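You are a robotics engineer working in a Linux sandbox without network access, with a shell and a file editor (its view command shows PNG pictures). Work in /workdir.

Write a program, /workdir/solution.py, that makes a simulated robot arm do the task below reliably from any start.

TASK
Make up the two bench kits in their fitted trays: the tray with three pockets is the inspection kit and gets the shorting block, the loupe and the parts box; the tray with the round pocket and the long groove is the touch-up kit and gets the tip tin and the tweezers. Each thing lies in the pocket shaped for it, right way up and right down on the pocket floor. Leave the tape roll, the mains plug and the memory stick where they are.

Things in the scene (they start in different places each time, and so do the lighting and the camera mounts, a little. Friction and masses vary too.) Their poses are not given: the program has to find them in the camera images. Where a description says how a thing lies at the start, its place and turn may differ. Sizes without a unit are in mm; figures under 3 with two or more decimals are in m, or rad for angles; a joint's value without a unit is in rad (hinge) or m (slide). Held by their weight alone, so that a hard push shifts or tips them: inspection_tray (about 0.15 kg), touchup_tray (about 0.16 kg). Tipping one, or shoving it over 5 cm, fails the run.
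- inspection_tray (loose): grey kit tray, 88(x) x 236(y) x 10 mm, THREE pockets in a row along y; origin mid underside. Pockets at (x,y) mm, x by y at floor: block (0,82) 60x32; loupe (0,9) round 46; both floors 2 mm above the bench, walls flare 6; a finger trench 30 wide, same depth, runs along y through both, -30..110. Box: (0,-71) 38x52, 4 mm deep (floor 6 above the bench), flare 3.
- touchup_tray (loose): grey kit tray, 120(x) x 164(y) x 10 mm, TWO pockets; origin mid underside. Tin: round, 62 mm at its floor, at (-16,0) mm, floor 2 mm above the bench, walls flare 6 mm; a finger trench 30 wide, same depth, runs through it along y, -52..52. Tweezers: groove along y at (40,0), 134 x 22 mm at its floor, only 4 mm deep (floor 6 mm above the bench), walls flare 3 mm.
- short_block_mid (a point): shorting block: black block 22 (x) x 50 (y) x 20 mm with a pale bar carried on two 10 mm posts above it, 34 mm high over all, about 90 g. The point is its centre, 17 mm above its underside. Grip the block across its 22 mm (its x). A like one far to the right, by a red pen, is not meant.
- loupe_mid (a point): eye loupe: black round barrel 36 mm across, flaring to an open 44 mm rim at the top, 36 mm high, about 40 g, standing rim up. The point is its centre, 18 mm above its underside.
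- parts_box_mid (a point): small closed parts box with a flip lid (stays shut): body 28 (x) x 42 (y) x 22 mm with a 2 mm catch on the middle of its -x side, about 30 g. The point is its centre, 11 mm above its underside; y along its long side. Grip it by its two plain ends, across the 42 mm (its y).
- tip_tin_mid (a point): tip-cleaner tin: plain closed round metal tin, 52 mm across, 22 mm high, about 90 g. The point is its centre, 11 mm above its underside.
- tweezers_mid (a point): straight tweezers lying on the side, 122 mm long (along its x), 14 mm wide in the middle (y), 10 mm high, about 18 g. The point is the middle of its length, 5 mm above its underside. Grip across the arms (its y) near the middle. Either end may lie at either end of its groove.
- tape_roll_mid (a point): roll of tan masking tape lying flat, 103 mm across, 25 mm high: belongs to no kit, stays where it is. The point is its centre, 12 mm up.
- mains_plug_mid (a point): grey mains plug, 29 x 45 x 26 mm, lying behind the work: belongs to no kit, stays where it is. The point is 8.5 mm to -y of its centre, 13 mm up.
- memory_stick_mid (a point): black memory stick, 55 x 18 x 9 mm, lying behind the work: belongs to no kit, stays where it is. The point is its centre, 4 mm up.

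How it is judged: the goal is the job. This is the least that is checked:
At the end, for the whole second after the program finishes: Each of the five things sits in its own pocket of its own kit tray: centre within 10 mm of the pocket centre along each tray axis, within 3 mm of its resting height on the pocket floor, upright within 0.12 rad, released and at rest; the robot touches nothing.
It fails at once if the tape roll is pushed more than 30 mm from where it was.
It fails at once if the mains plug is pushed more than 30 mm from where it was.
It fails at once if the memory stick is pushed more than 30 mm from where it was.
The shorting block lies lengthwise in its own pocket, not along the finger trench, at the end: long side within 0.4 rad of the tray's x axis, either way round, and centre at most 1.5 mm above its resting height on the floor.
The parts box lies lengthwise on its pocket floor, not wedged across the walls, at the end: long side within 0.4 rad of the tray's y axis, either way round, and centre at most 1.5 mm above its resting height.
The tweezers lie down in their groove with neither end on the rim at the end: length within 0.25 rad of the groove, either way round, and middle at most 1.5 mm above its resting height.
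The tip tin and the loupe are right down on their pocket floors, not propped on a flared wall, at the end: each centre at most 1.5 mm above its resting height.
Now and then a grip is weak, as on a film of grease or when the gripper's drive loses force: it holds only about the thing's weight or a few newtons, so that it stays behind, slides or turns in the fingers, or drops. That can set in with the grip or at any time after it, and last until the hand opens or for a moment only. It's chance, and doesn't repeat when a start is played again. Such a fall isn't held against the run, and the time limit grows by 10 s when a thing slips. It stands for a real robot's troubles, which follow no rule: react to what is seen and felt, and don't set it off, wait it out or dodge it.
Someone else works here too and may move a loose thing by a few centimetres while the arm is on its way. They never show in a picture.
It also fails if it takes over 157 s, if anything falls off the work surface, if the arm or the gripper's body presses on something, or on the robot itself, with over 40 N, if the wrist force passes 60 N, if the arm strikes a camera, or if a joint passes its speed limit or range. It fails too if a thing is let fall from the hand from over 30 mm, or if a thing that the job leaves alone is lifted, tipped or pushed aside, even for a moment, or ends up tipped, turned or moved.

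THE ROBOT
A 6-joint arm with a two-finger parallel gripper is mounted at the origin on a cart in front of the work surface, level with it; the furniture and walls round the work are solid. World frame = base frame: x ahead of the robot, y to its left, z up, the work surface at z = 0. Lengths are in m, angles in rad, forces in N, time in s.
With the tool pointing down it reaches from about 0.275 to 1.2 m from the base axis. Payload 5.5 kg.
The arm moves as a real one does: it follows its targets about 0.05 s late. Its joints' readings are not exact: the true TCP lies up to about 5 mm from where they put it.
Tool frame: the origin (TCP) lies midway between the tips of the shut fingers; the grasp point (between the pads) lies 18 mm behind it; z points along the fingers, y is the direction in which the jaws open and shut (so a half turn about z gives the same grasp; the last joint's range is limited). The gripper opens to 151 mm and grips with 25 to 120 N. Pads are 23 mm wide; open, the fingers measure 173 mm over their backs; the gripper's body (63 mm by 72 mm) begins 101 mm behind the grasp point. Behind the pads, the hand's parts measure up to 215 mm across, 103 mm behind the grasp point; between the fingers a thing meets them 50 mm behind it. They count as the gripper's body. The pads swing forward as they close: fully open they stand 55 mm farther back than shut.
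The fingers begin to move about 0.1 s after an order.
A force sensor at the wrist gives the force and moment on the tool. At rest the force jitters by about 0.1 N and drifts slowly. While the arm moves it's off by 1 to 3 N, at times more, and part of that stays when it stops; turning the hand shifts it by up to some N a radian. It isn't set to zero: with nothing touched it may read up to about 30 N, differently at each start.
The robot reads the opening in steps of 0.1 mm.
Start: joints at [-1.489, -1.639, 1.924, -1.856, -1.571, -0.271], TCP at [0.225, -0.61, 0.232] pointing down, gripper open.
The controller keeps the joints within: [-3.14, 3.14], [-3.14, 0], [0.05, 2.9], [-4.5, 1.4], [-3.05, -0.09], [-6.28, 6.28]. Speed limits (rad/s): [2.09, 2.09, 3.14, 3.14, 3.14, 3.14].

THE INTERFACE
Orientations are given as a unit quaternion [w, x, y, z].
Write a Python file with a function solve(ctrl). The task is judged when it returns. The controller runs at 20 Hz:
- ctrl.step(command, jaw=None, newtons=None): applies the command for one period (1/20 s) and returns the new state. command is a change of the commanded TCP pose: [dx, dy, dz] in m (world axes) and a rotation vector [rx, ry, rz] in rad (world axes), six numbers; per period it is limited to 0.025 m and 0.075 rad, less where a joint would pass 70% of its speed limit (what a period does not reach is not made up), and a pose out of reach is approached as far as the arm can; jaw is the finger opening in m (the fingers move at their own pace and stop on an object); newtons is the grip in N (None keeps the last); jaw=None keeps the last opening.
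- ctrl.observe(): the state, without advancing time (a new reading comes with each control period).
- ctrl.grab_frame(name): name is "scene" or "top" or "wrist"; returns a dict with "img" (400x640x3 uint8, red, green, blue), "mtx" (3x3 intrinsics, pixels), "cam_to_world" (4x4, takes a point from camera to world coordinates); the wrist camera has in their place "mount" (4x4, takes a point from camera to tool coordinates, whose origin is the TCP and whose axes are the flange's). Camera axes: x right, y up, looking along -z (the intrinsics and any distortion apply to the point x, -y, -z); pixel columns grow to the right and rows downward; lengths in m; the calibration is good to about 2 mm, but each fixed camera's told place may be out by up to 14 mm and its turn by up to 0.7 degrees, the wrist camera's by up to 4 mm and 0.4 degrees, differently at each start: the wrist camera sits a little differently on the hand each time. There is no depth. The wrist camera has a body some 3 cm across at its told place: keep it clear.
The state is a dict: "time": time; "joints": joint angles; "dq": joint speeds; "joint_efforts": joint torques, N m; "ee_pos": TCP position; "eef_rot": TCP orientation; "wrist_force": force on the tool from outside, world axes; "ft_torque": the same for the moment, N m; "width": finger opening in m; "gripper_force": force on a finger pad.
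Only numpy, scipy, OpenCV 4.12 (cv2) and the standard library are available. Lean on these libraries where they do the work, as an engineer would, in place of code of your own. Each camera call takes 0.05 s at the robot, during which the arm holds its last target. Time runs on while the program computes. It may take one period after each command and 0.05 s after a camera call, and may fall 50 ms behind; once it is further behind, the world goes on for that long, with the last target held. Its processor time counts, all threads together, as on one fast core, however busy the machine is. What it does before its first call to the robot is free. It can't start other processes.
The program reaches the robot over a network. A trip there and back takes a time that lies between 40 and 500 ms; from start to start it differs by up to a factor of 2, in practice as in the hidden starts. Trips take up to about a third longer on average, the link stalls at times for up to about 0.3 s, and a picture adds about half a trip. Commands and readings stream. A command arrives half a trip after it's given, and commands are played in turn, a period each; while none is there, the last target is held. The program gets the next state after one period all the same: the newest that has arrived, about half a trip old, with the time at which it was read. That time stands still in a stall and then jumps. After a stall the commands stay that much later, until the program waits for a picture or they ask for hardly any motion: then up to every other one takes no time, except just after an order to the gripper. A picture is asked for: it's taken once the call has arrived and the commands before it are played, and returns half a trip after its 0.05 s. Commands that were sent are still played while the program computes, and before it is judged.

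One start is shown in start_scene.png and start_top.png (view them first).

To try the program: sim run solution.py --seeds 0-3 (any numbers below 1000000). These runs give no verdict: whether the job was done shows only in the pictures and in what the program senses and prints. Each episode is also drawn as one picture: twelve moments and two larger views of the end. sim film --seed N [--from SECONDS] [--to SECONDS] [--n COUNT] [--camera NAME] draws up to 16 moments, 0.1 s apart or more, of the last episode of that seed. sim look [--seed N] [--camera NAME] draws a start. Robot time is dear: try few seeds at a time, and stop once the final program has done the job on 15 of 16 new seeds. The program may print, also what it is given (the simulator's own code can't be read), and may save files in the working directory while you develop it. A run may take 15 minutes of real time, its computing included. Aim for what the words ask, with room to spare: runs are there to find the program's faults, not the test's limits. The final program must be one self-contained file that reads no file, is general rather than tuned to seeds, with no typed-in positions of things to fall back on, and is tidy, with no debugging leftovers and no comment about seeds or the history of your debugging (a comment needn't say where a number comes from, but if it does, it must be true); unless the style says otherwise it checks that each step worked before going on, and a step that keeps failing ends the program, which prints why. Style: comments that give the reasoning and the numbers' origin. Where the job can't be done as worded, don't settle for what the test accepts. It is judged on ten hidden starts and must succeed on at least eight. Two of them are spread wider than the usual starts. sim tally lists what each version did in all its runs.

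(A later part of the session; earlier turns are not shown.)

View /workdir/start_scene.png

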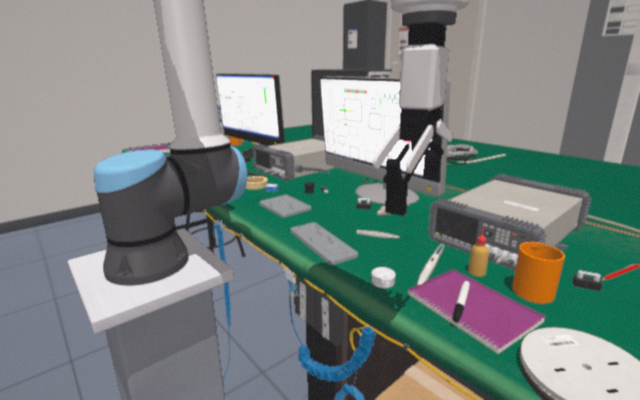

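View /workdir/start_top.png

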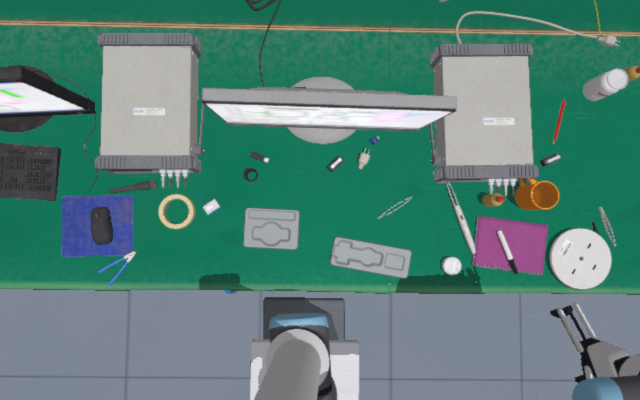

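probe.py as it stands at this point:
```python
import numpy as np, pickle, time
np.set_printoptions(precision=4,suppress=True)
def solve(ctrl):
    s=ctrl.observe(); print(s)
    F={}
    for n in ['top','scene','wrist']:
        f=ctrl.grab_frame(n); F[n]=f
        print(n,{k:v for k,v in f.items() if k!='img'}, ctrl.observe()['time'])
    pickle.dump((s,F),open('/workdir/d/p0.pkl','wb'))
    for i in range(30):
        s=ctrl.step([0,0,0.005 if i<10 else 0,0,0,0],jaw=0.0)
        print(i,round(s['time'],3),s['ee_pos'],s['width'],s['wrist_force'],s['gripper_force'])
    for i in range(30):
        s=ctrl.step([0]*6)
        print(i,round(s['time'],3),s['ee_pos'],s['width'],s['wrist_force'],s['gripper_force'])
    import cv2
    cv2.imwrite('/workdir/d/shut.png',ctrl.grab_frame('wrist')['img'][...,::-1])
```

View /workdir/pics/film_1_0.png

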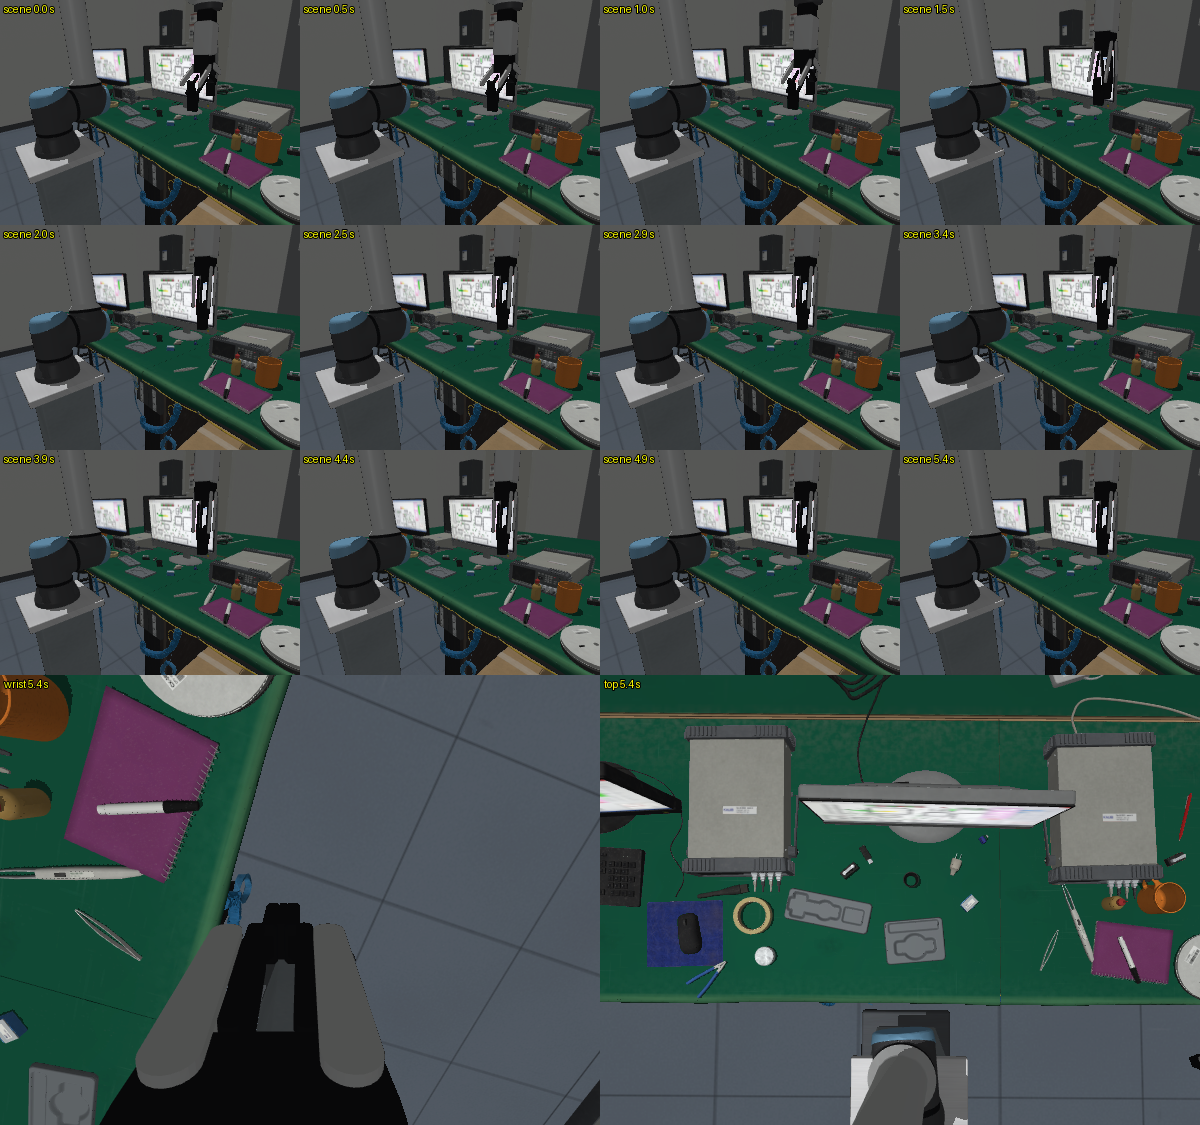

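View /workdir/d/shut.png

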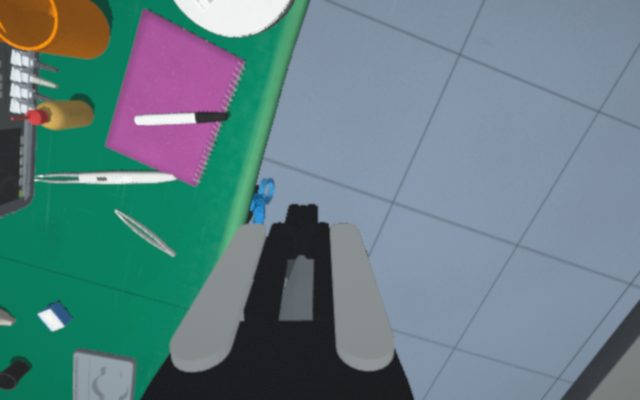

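```bash
cd /workdir; cat > t1.py <<'E'
import pickle,cv2,numpy as np
s,F=pickle.load(open('d/p0.pkl','rb'))
f=F['top'];K=f['mtx'];T=f['cam_to_world']
def proj(P,K,T):
    q=(P-T[:3,3])@T[:3,:3]; return np.stack([K[0,0]*q[...,0]/-q[...,2]+K[0,2],K[1,1]*q[...,1]/q[...,2]+K[1,2]],-1)
xs=np.arange(0.9,0.25,-0.0008);ys=np.arange(0.7,-0.7,-0.0008)
X,Y=np.meshgrid(xs,ys,indexing='ij');uv=proj(np.stack([X,Y,0*X],-1),K,T).astype('f')
o=cv2.remap(f['img'],uv,None,cv2.INTER_CUBIC)[...,::-1].copy()
for x in np.arange(.3,.9,.1):
    r=int((0.9-x)/.0008);cv2.line(o,(0,r),(2000,r),(0,255,255),1);cv2.putText(o,f'{x:.1f}',(0,r),0,.6,(0,0,255),2)
for y in np.arange(-.6,.7,.1):
    r=int((0.7-y)/.0008);cv2.line(o,(r,0),(r,2000),(0,255,255),1);cv2.putText(o,f'{y:.1f}',(r,20),0,.6,(0,0,255),2)
cv2.imwrite('m.png',o)
cv2.imwrite('m2.png',cv2.resize(F['scene']['img'][...,::-1],None,fx=2.5,fy=2.5,interpolation=cv2.INTER_CUBIC))
E
python3 t1.py
```

View /workdir/m.png

View /workdir/m2.png

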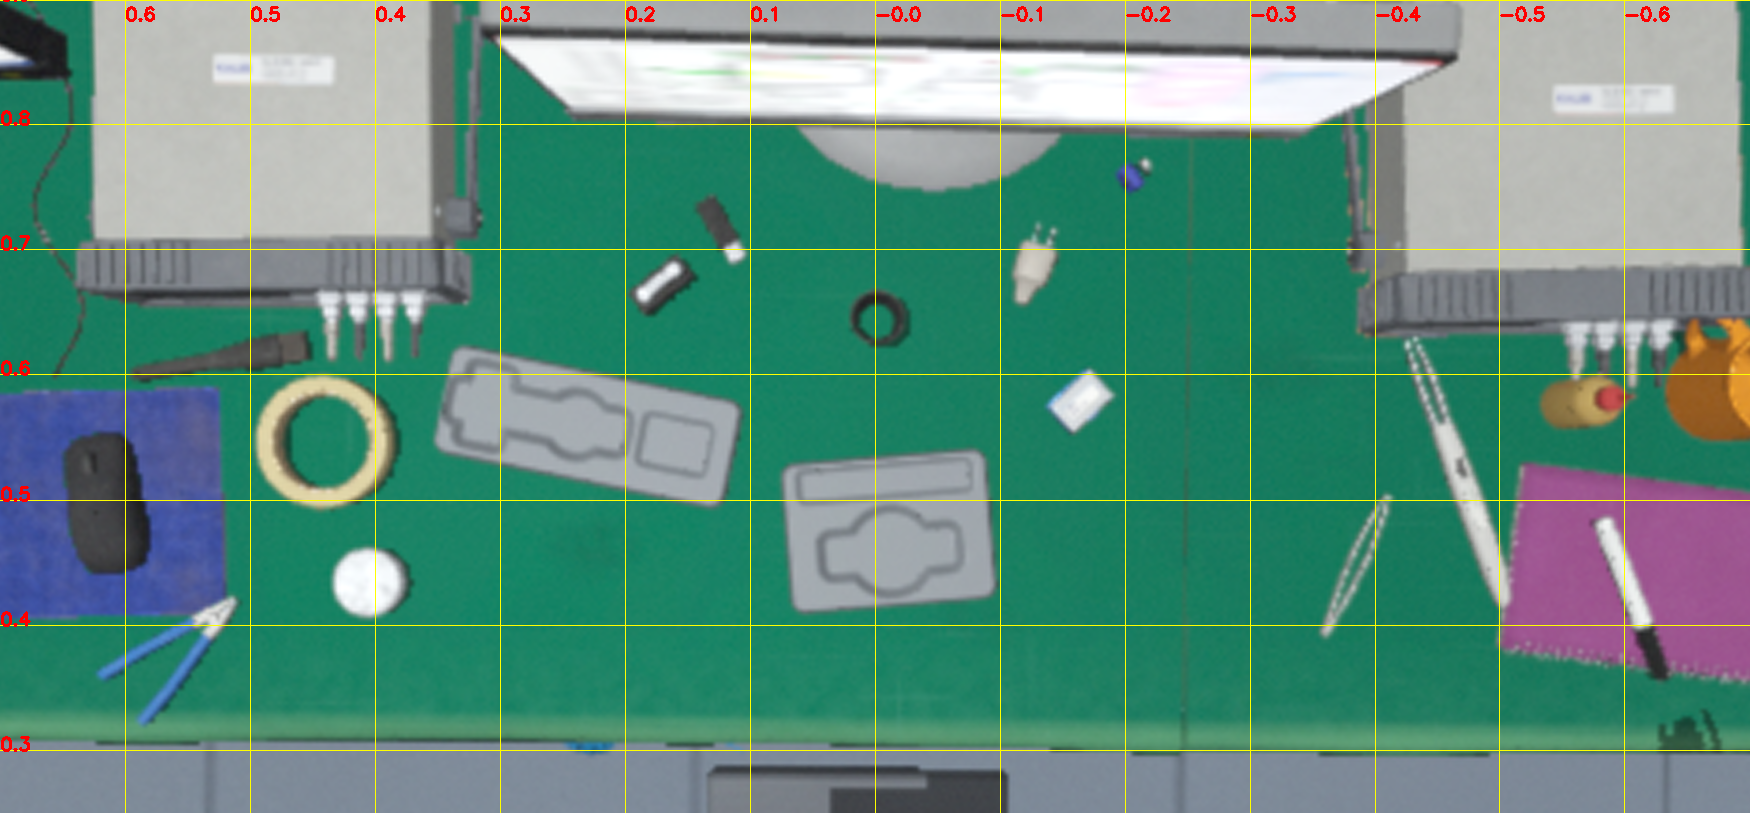

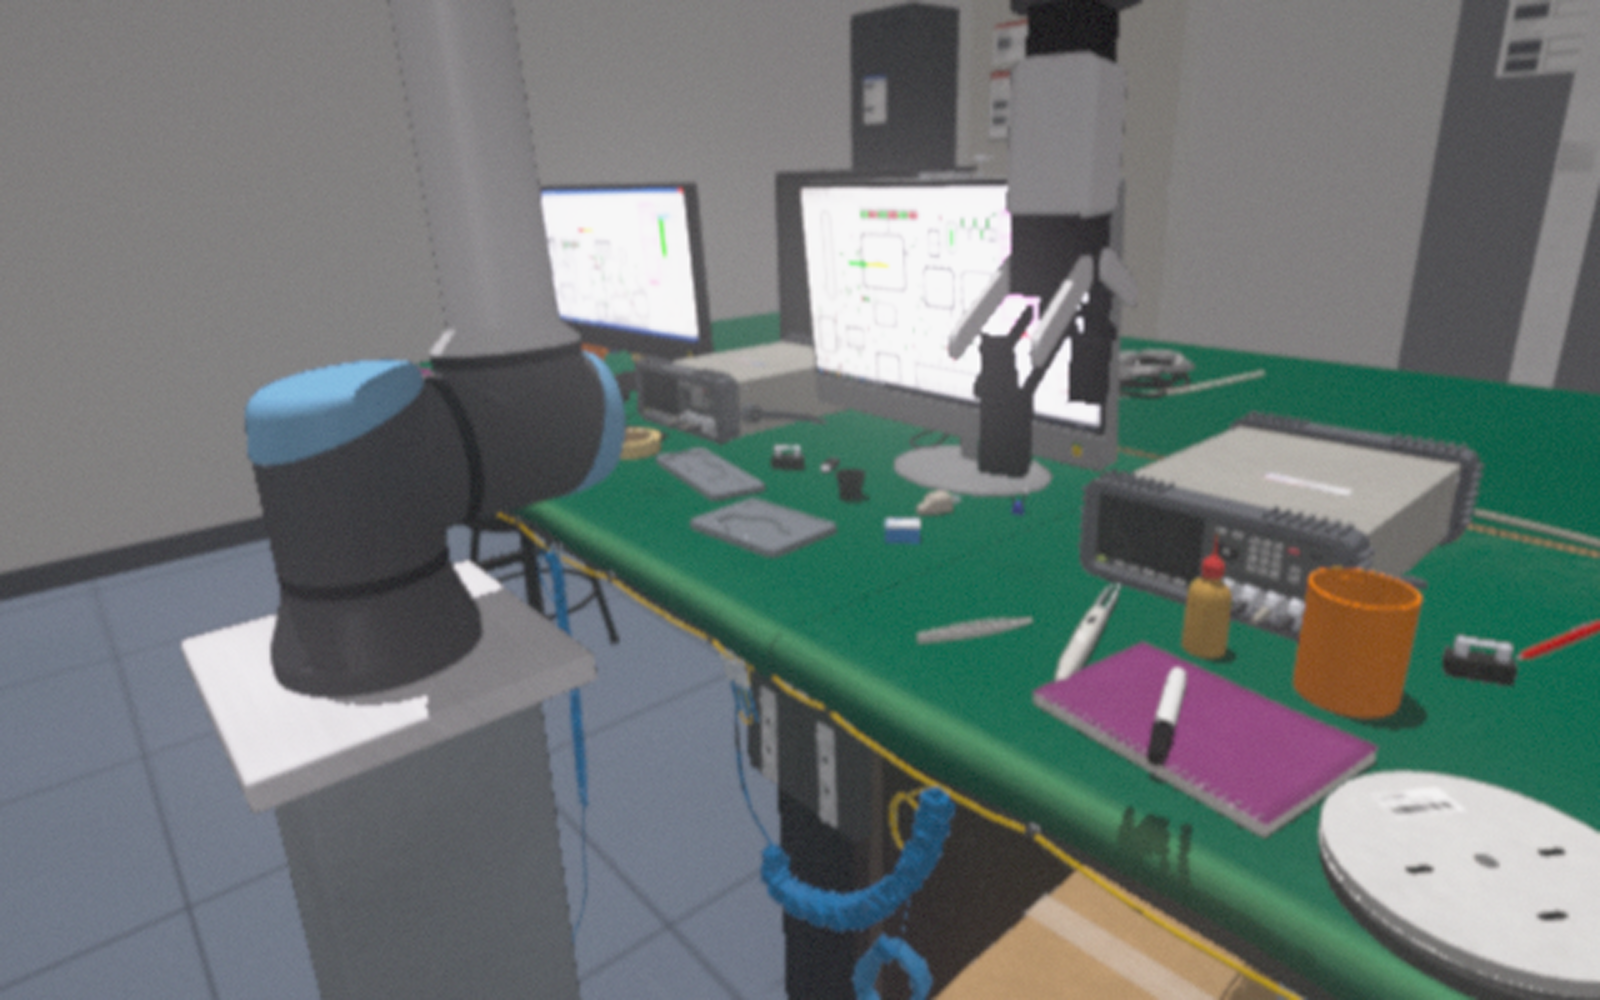

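```bash
cd /workdir; cat > probe.py <<'E'
import numpy as np, pickle, time
from scipy.spatial.transform import Rotation as Rot
np.set_printoptions(precision=4,suppress=True)
def down(psi): 
    c,s=np.cos(psi),np.sin(psi); return np.array([[c,s,0],[s,-c,0],[0,0,-1.]])
def solve(ctrl):
    s=ctrl.observe(); st={'p':s['ee_pos'].copy(),'psi':s['joints'][0]-s['joints'][5]}
    R=Rot.from_quat(s['eef_rot'],scalar_first=True).as_matrix(); st['psi']=np.arctan2(R[1,0],R[0,0])
    D=[]
    def go(p,psi,jaw=None,v=0.35):
        d=np.array(p)-st['p'];dp=psi-st['psi']
        n=int(max(np.linalg.norm(d)/v*1.5,abs(dp)/1.3*1.5,0.4)/0.05)
        t=np.linspace(0,1,n+1);u=np.diff(3*t**2-2*t**3)
        for k in u: ctrl.step([*(d*k),0,0,dp*k],jaw=jaw)
        st['p']=np.array(p,float);st['psi']=psi
    def snap(tag,cam='wrist'):
        for i in range(4): ctrl.step([0]*6)
        f=ctrl.grab_frame(cam); s=ctrl.observe(); D.append((tag,f,s)); print(tag,round(s['time'],2),(s['ee_pos']-st['p'])*1000,s['width'],s['wrist_force'])
    def touch(jaw):
        for i in range(14): s=ctrl.step([0]*6,jaw=jaw)
        f0=s['wrist_force'][2]; L=[]
        for i in range(200):
            s=ctrl.step([0,0,-0.0004,0,0,0]); st['p'][2]-=0.0004
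            L.append((s['ee_pos'][2]*1000,s['wrist_force'][2]-f0))
            if s['wrist_force'][2]-f0>5: break
        for i in range(6):
            s=ctrl.step([0]*6);L.append((s['ee_pos'][2]*1000,s['wrist_force'][2]-f0))
        print('touch',jaw,s['width'],st['p'],np.array(L[-14:]).round(2).tolist())
    P=-np.pi
    snap('top','top')
    go([0.42,-0.36,0.23],P,0.0); snap('hi_shut')
    go([0.49,-0.385,0.06],P,0.04); snap('tweez')
    go([0.447,-0.385,0.03],P-0.4,0.04); snap('tweez2')
    go([0.60,-0.165,0.07],P,0.07); snap('box')
    go([0.578,-0.165,0.04],P+0.8,0.07); snap('box2')
    go([0.65,0,0.08],P,0.07); snap('loupe')
    go([0.66,0.17,0.07],P,0.05); snap('block')
    go([0.62,0.23,0.07],P,0.05); snap('insp')
    go([0.46,0.38,0.07],P,0.08); snap('tin')
    go([0.55,0.0,0.25],P,0.0); snap('survey')
    go([0.55,-0.01,0.06],P,0.0); snap('touch')
    go([0.5,-0.01,0.06],P,0.0); snap('r0')
    go([0.5,-0.01,0.06],P+np.pi/2,0.0); snap('r1')
    go([0.45,-0.01,0.06],0,0.0); snap('r2')
    go([0.5,-0.01,0.06],-np.pi/2,0.0); snap('r3')
    go([0.45,-0.2,0.06],P);go([0.45,-0.2,0.01],P); touch(0.0); snap('t0')
    go([0.45,-0.2,0.01],P); touch(0.04); snap('t1')
    go([0.45,-0.2,0.01],P); touch(0.07); snap('t2')
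    go([0.45,-0.2,0.06],P,0.0);go([0.42,0.22,0.06],P);go([0.42,0.22,0.01],P); touch(0.0)
    go([0.42,0.22,0.06],P)
    pickle.dump(D,open('/workdir/d/p1.pkl','wb'))
E
time sim run probe.py --seeds 0; python3 -c "
import pickle,cv2,numpy as np
D=pickle.load(open('d/p1.pkl','rb'))[1:]
ims=[cv2.putText(f['img'][...,::-1].copy(),t,(5,20),0,.7,(0,255,255),2) for t,f,s in D]
cv2.imwrite('m.png',np.vstack([np.hstack(ims[i:i+3]) for i in (0,3,6)]))
cv2.imwrite('m2.png',np.vstack([np.hstack(ims[i:i+3]) for i in (9,12,15)]))"
```

View /workdir/m.png

View /workdir/m2.png

```text
seed 0: stopped at 29.68 s: the force at the wrist passed 60 N (29.68 s)
  peaks (forces smoothed over 0.04 s; joint_speed as a share of its limit): {'wrist_N': 62.97, 'joint_speed': 0.58}
  printed:
    top 0.4 [ 0.009  -0.0193  0.0171] 0.150818 [ 2.9377  5.3665 -8.6946]
    hi_shut 3.09 [ 0.0209 -0.0253  0.0221] 0.0 [ 3.2311  4.3624 -8.8937]
    tweez 4.33 [ 0.0386 -0.0344  0.0077] 0.040004 [ 3.2535  4.4745 -8.899 ]
    tweez2 5.25 [ 0.0146 -0.0155 -0.0095] 0.040004 [ 2.7276  3.5768 -8.7778]
    box 6.85 [ 0.0203 -0.0095  0.0033] 0.069934 [ 3.2314  4.3785 -8.8039]
    box2 8.25 [ 0.0202 -0.0226  0.0317] 0.069934 [ 3.3915  4.7467 -8.4434]
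    loupe 9.64 [ 0.0101  0.0033 -0.0087] 0.069934 [ 3.528   4.0583 -9.1615]
    block 10.81 [-0.0023  0.0203 -0.0075] 0.049932 [ 3.1343  4.1073 -8.4812]
    insp 11.7 [ 0.0176 -0.0057  0.0207] 0.049932 [ 3.3329  4.2318 -9.1227]
    tin 13.07 [-0.008  -0.0093  0.0016] 0.080008 [ 3.7282  4.1114 -9.0919]
    survey 15.38 [ 0.017  -0.038   0.0071] -0.0 [ 3.0662  4.2438 -8.7268]
    touch 16.67 [ 0.0356 -0.0145  0.0168] 0.0 [ 3.4286  4.4811 -8.9595]
    r0 17.57 [ 0.0093 -0.0523  0.0148] 0.0 [ 3.3381  3.9906 -9.4737]
    r1 19.79 [0.0175 0.0015 0.0177] 0.0 [ 3.1169  5.7699 -8.4443]
    r2 22.1 [-0.0071 -0.0267  0.0059] -0.0 [ 2.1669  5.3044 -8.4536]
    r3 24.56 [ 0.0224 -0.0363  0.0343] 0.0 [ 3.0228  5.1355 -8.8075]
seed 0 drawn, picture: /workdir/pics/film_2_0.png
1 run

real	1m32.387s
user	0m0.049s
sys	0m0.013s
Traceback (most recent call last):
  File "<string>", line 3, in <module>
    D=pickle.load(open('d/p1.pkl','rb'))[1:]
                  ~~~~^^^^^^^^^^^^^^^^^
FileNotFoundError: [Errno 2] No such file or directory: 'd/p1.pkl'
```

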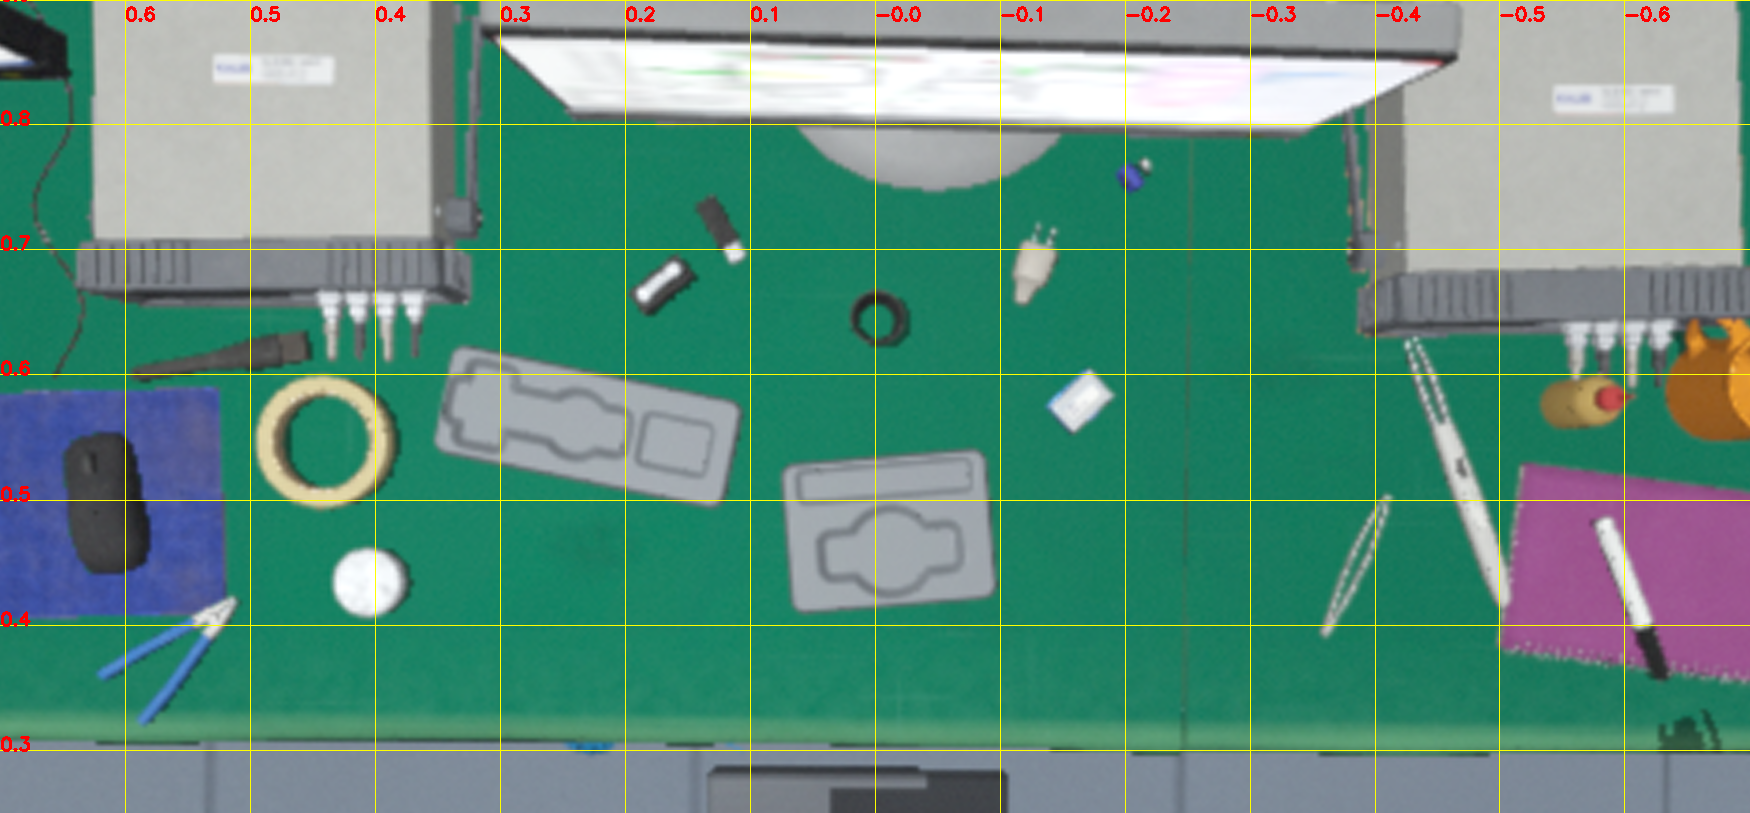

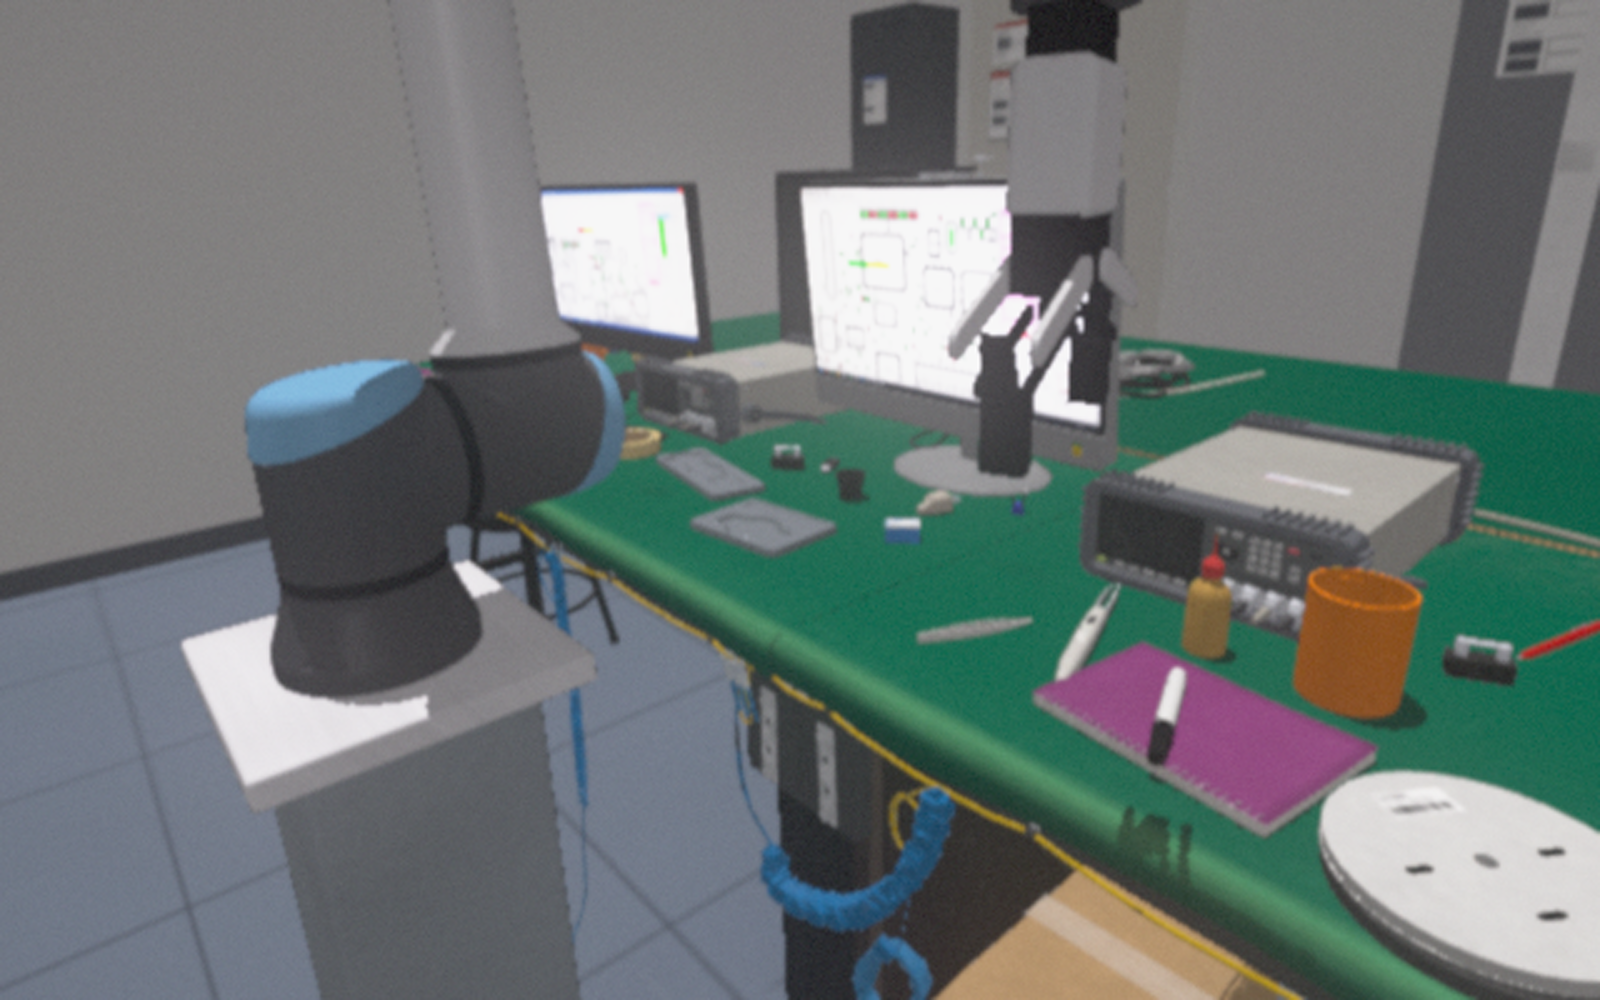

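```bash
cd /workdir; python3 - <<'E'
s=open('probe.py').read()
a=s.index("    def touch(jaw):");b=s.index("    P=-np.pi")
s=s[:a]+'''    def touch(jaw):
        pickle.dump(D,open('/workdir/d/p1.pkl','wb'))
        for i in range(14): s=ctrl.step([0]*6,jaw=jaw)
        f0=s['wrist_force'][2]; L=[]
        for i in range(400):
            s=ctrl.step([0,0,-0.00008,0,0,0]); st['p'][2]-=0.00008
            L.append((s['ee_pos'][2]*1000,s['wrist_force'][2]-f0))
            if s['wrist_force'][2]-f0>2: break
        for i in range(6):
            s=ctrl.step([0]*6);L.append((s['ee_pos'][2]*1000,s['wrist_force'][2]-f0))
        print('touch',jaw,s['width'],st['p'],np.array(L[-12:]).round(2).tolist())
'''+s[b:]
s=s.replace("    snap('top','top')\n","    snap('top','top');snap('open')\n")
s=s.replace("go([0.45,-0.2,0.06],P);go([0.45,-0.2,0.01],P); touch(0.0); snap('t0')","go([0.45,-0.2,0.06],P,0.151)\n    for w in (0.151,0.12,0.09): go([0.45,-0.2,0.06],P,w);go([0.45,-0.2,0.06],P,w);snap('w%d'%(w*1000))\n    go([0.45,-0.2,0.06],P,0);go([0.45,-0.2,0.006],P); touch(0.0); snap('t0')")
s=s.replace("go([0.45,-0.2,0.01],P); touch(0.04)","go(st['p']+[0,0,.001],P); touch(0.04)").replace("go([0.45,-0.2,0.01],P); touch(0.07)","go(st['p']+[0,0,.001],P); touch(0.07)").replace("0.22,0.01]","0.22,0.006]")
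open('probe.py','w').write(s)
E
time sim run probe.py --seeds 0; python3 -c "
import pickle,cv2,numpy as np
D=pickle.load(open('d/p1.pkl','rb'))[2:]
ims=[cv2.putText(f['img'][...,::-1].copy(),t,(5,20),0,.7,(0,255,255),2) for t,f,s in D]
cv2.imwrite('m.png',np.vstack([np.hstack(ims[i:i+3]) for i in (0,3,6)]))
cv2.imwrite('m2.png',np.vstack([np.hstack(ims[i:i+3]) for i in (9,12,15,18)]))"
```

```text
seed 0: ran (60.29 s)
  peaks (forces smoothed over 0.04 s; joint_speed as a share of its limit): {'wrist_N': 21.22, 'joint_speed': 0.58}
  printed:
    top 0.4 [ 0.009  -0.0193  0.0171] 0.150818 [ 2.9377  5.3665 -8.6946]
    open 0.87 [ 0.0126 -0.0444  0.0635] 0.150818 [ 2.8616  5.2269 -8.9748]
    hi_shut 3.55 [ 0.0225 -0.0498  0.0747] 0.0 [ 3.076   4.1674 -8.558 ]
    tweez 4.8 [ 0.0307 -0.0177  0.002 ] 0.040004 [ 3.1079  4.4055 -8.8432]
    tweez2 5.72 [ 0.0031 -0.0205  0.0045] 0.040004 [ 3.0639  4.2931 -9.1431]
    box 7.35 [ 0.0084 -0.0151  0.0194] 0.069934 [ 3.3475  4.7048 -8.6426]
    box2 8.73 [ 0.0258 -0.0139  0.0157] 0.069934 [ 3.6882  4.8524 -8.7283]
    loupe 10.11 [0.0185 0.0084 0.0149] 0.069934 [ 2.7522  4.1029 -8.5101]
    block 11.28 [ 0.02   -0.0045  0.0313] 0.049932 [ 3.1371  3.937  -9.2835]
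    insp 12.14 [-0.0043  0.0003  0.0103] 0.049932 [ 3.5462  4.1715 -9.1084]
    tin 13.52 [0.0254 0.022  0.0678] 0.080008 [ 2.8531  4.2921 -8.7403]
    survey 15.78 [ 0.0001 -0.0585  0.0232] 0.0 [ 3.6646  4.4068 -9.0003]
    touch 17.07 [ 0.0056 -0.0003 -0.0134] -0.0 [ 3.1642  4.433  -8.6483]
    r0 17.94 [ 0.0337 -0.0583  0.0525] 0.0 [ 3.0514  4.4917 -8.7944]
    r1 20.22 [ 0.0035 -0.0232  0.0011] 0.0 [ 3.0285  5.4488 -8.5439]
    r2 22.6 [-0.0133 -0.006  -0.0059] 0.0 [ 2.0954  5.354  -8.9557]
    r3 24.98 [ 0.0333 -0.0328  0.0181] 0.0 [ 2.7275  5.4764 -8.7695]
    w151 28.06 [ 0.0148 -0.0085  0.0032] 0.150818 [ 3.7533  4.5253 -8.871 ]
    w120 29.32 [ 0.0167 -0.036   0.0249] 0.120012 [ 3.6214  4.5758 -8.7721]
    w90 30.62 [-0.0035 -0.      0.0075] 0.089936 [ 3.4847  4.6998 -8.6392]
    touch 0.0 0.0 [ 0.45   -0.2    -0.0034] [[-2.68, 0.05], [-2.75, 0.18], [-2.8, 0.21], [-2.93, 0.27], [-3.0, 0.43], [-3.09, 3.83], [-3.07, 7.05], [-3.11, 10.81], [-3.14, 14.66], [-3.17, 17.65], [-3.11, 17.08], [-3.1, 16.38]]
    t0 38.82 [ 0.0434 -0.0819  0.2858] 0.0 [-3.2826  9.2743  7.4888]
    touch 0.04 0.040004 [ 0.45   -0.2    -0.0061] [[-5.34, -0.03], [-5.44, -0.45], [-5.51, -0.05], [-5.56, -0.38], [-5.67, 0.21], [-5.69, 5.56], [-5.71, 7.7], [-5.75, 12.05], [-5.77, 14.83], [-5.78, 18.16], [-5.78, 17.74], [-5.79, 17.54]]
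    t1 42.99 [ 0.112  -0.1452  0.3709] 0.040004 [-3.7753  9.5077  8.5127]
    touch 0.07 0.07008 [ 0.45   -0.2    -0.0117] [[-10.95, 0.08], [-11.03, 0.06], [-11.11, 0.13], [-11.16, -0.15], [-11.22, 0.13], [-11.31, 3.89], [-11.32, 6.4], [-11.35, 11.05], [-11.35, 14.14], [-11.41, 17.25], [-11.39, 16.64], [-11.37, 16.3]]
    t2 48.98 [ 0.094  -0.0967  0.3074] 0.07008 [-3.3692  8.3014  7.378 ]
    touch 0.0 0.0 [ 0.42    0.22   -0.0034] [[-2.58, 0.48], [-2.69, 0.7], [-2.76, 0.36], [-2.84, 0.74], [-2.94, 0.66], [-2.98, 5.56], [-2.99, 8.29], [-3.01, 11.42], [-3.03, 17.36], [-3.06, 20.47], [-3.03, 19.55], [-3.03, 19.01]]
seed 0 drawn, picture: /workdir/pics/film_3_0.png
1 run

real	3m8.745s
user	0m0.033s
sys	0m0.016s
```

View /workdir/m.png

View /workdir/m2.png

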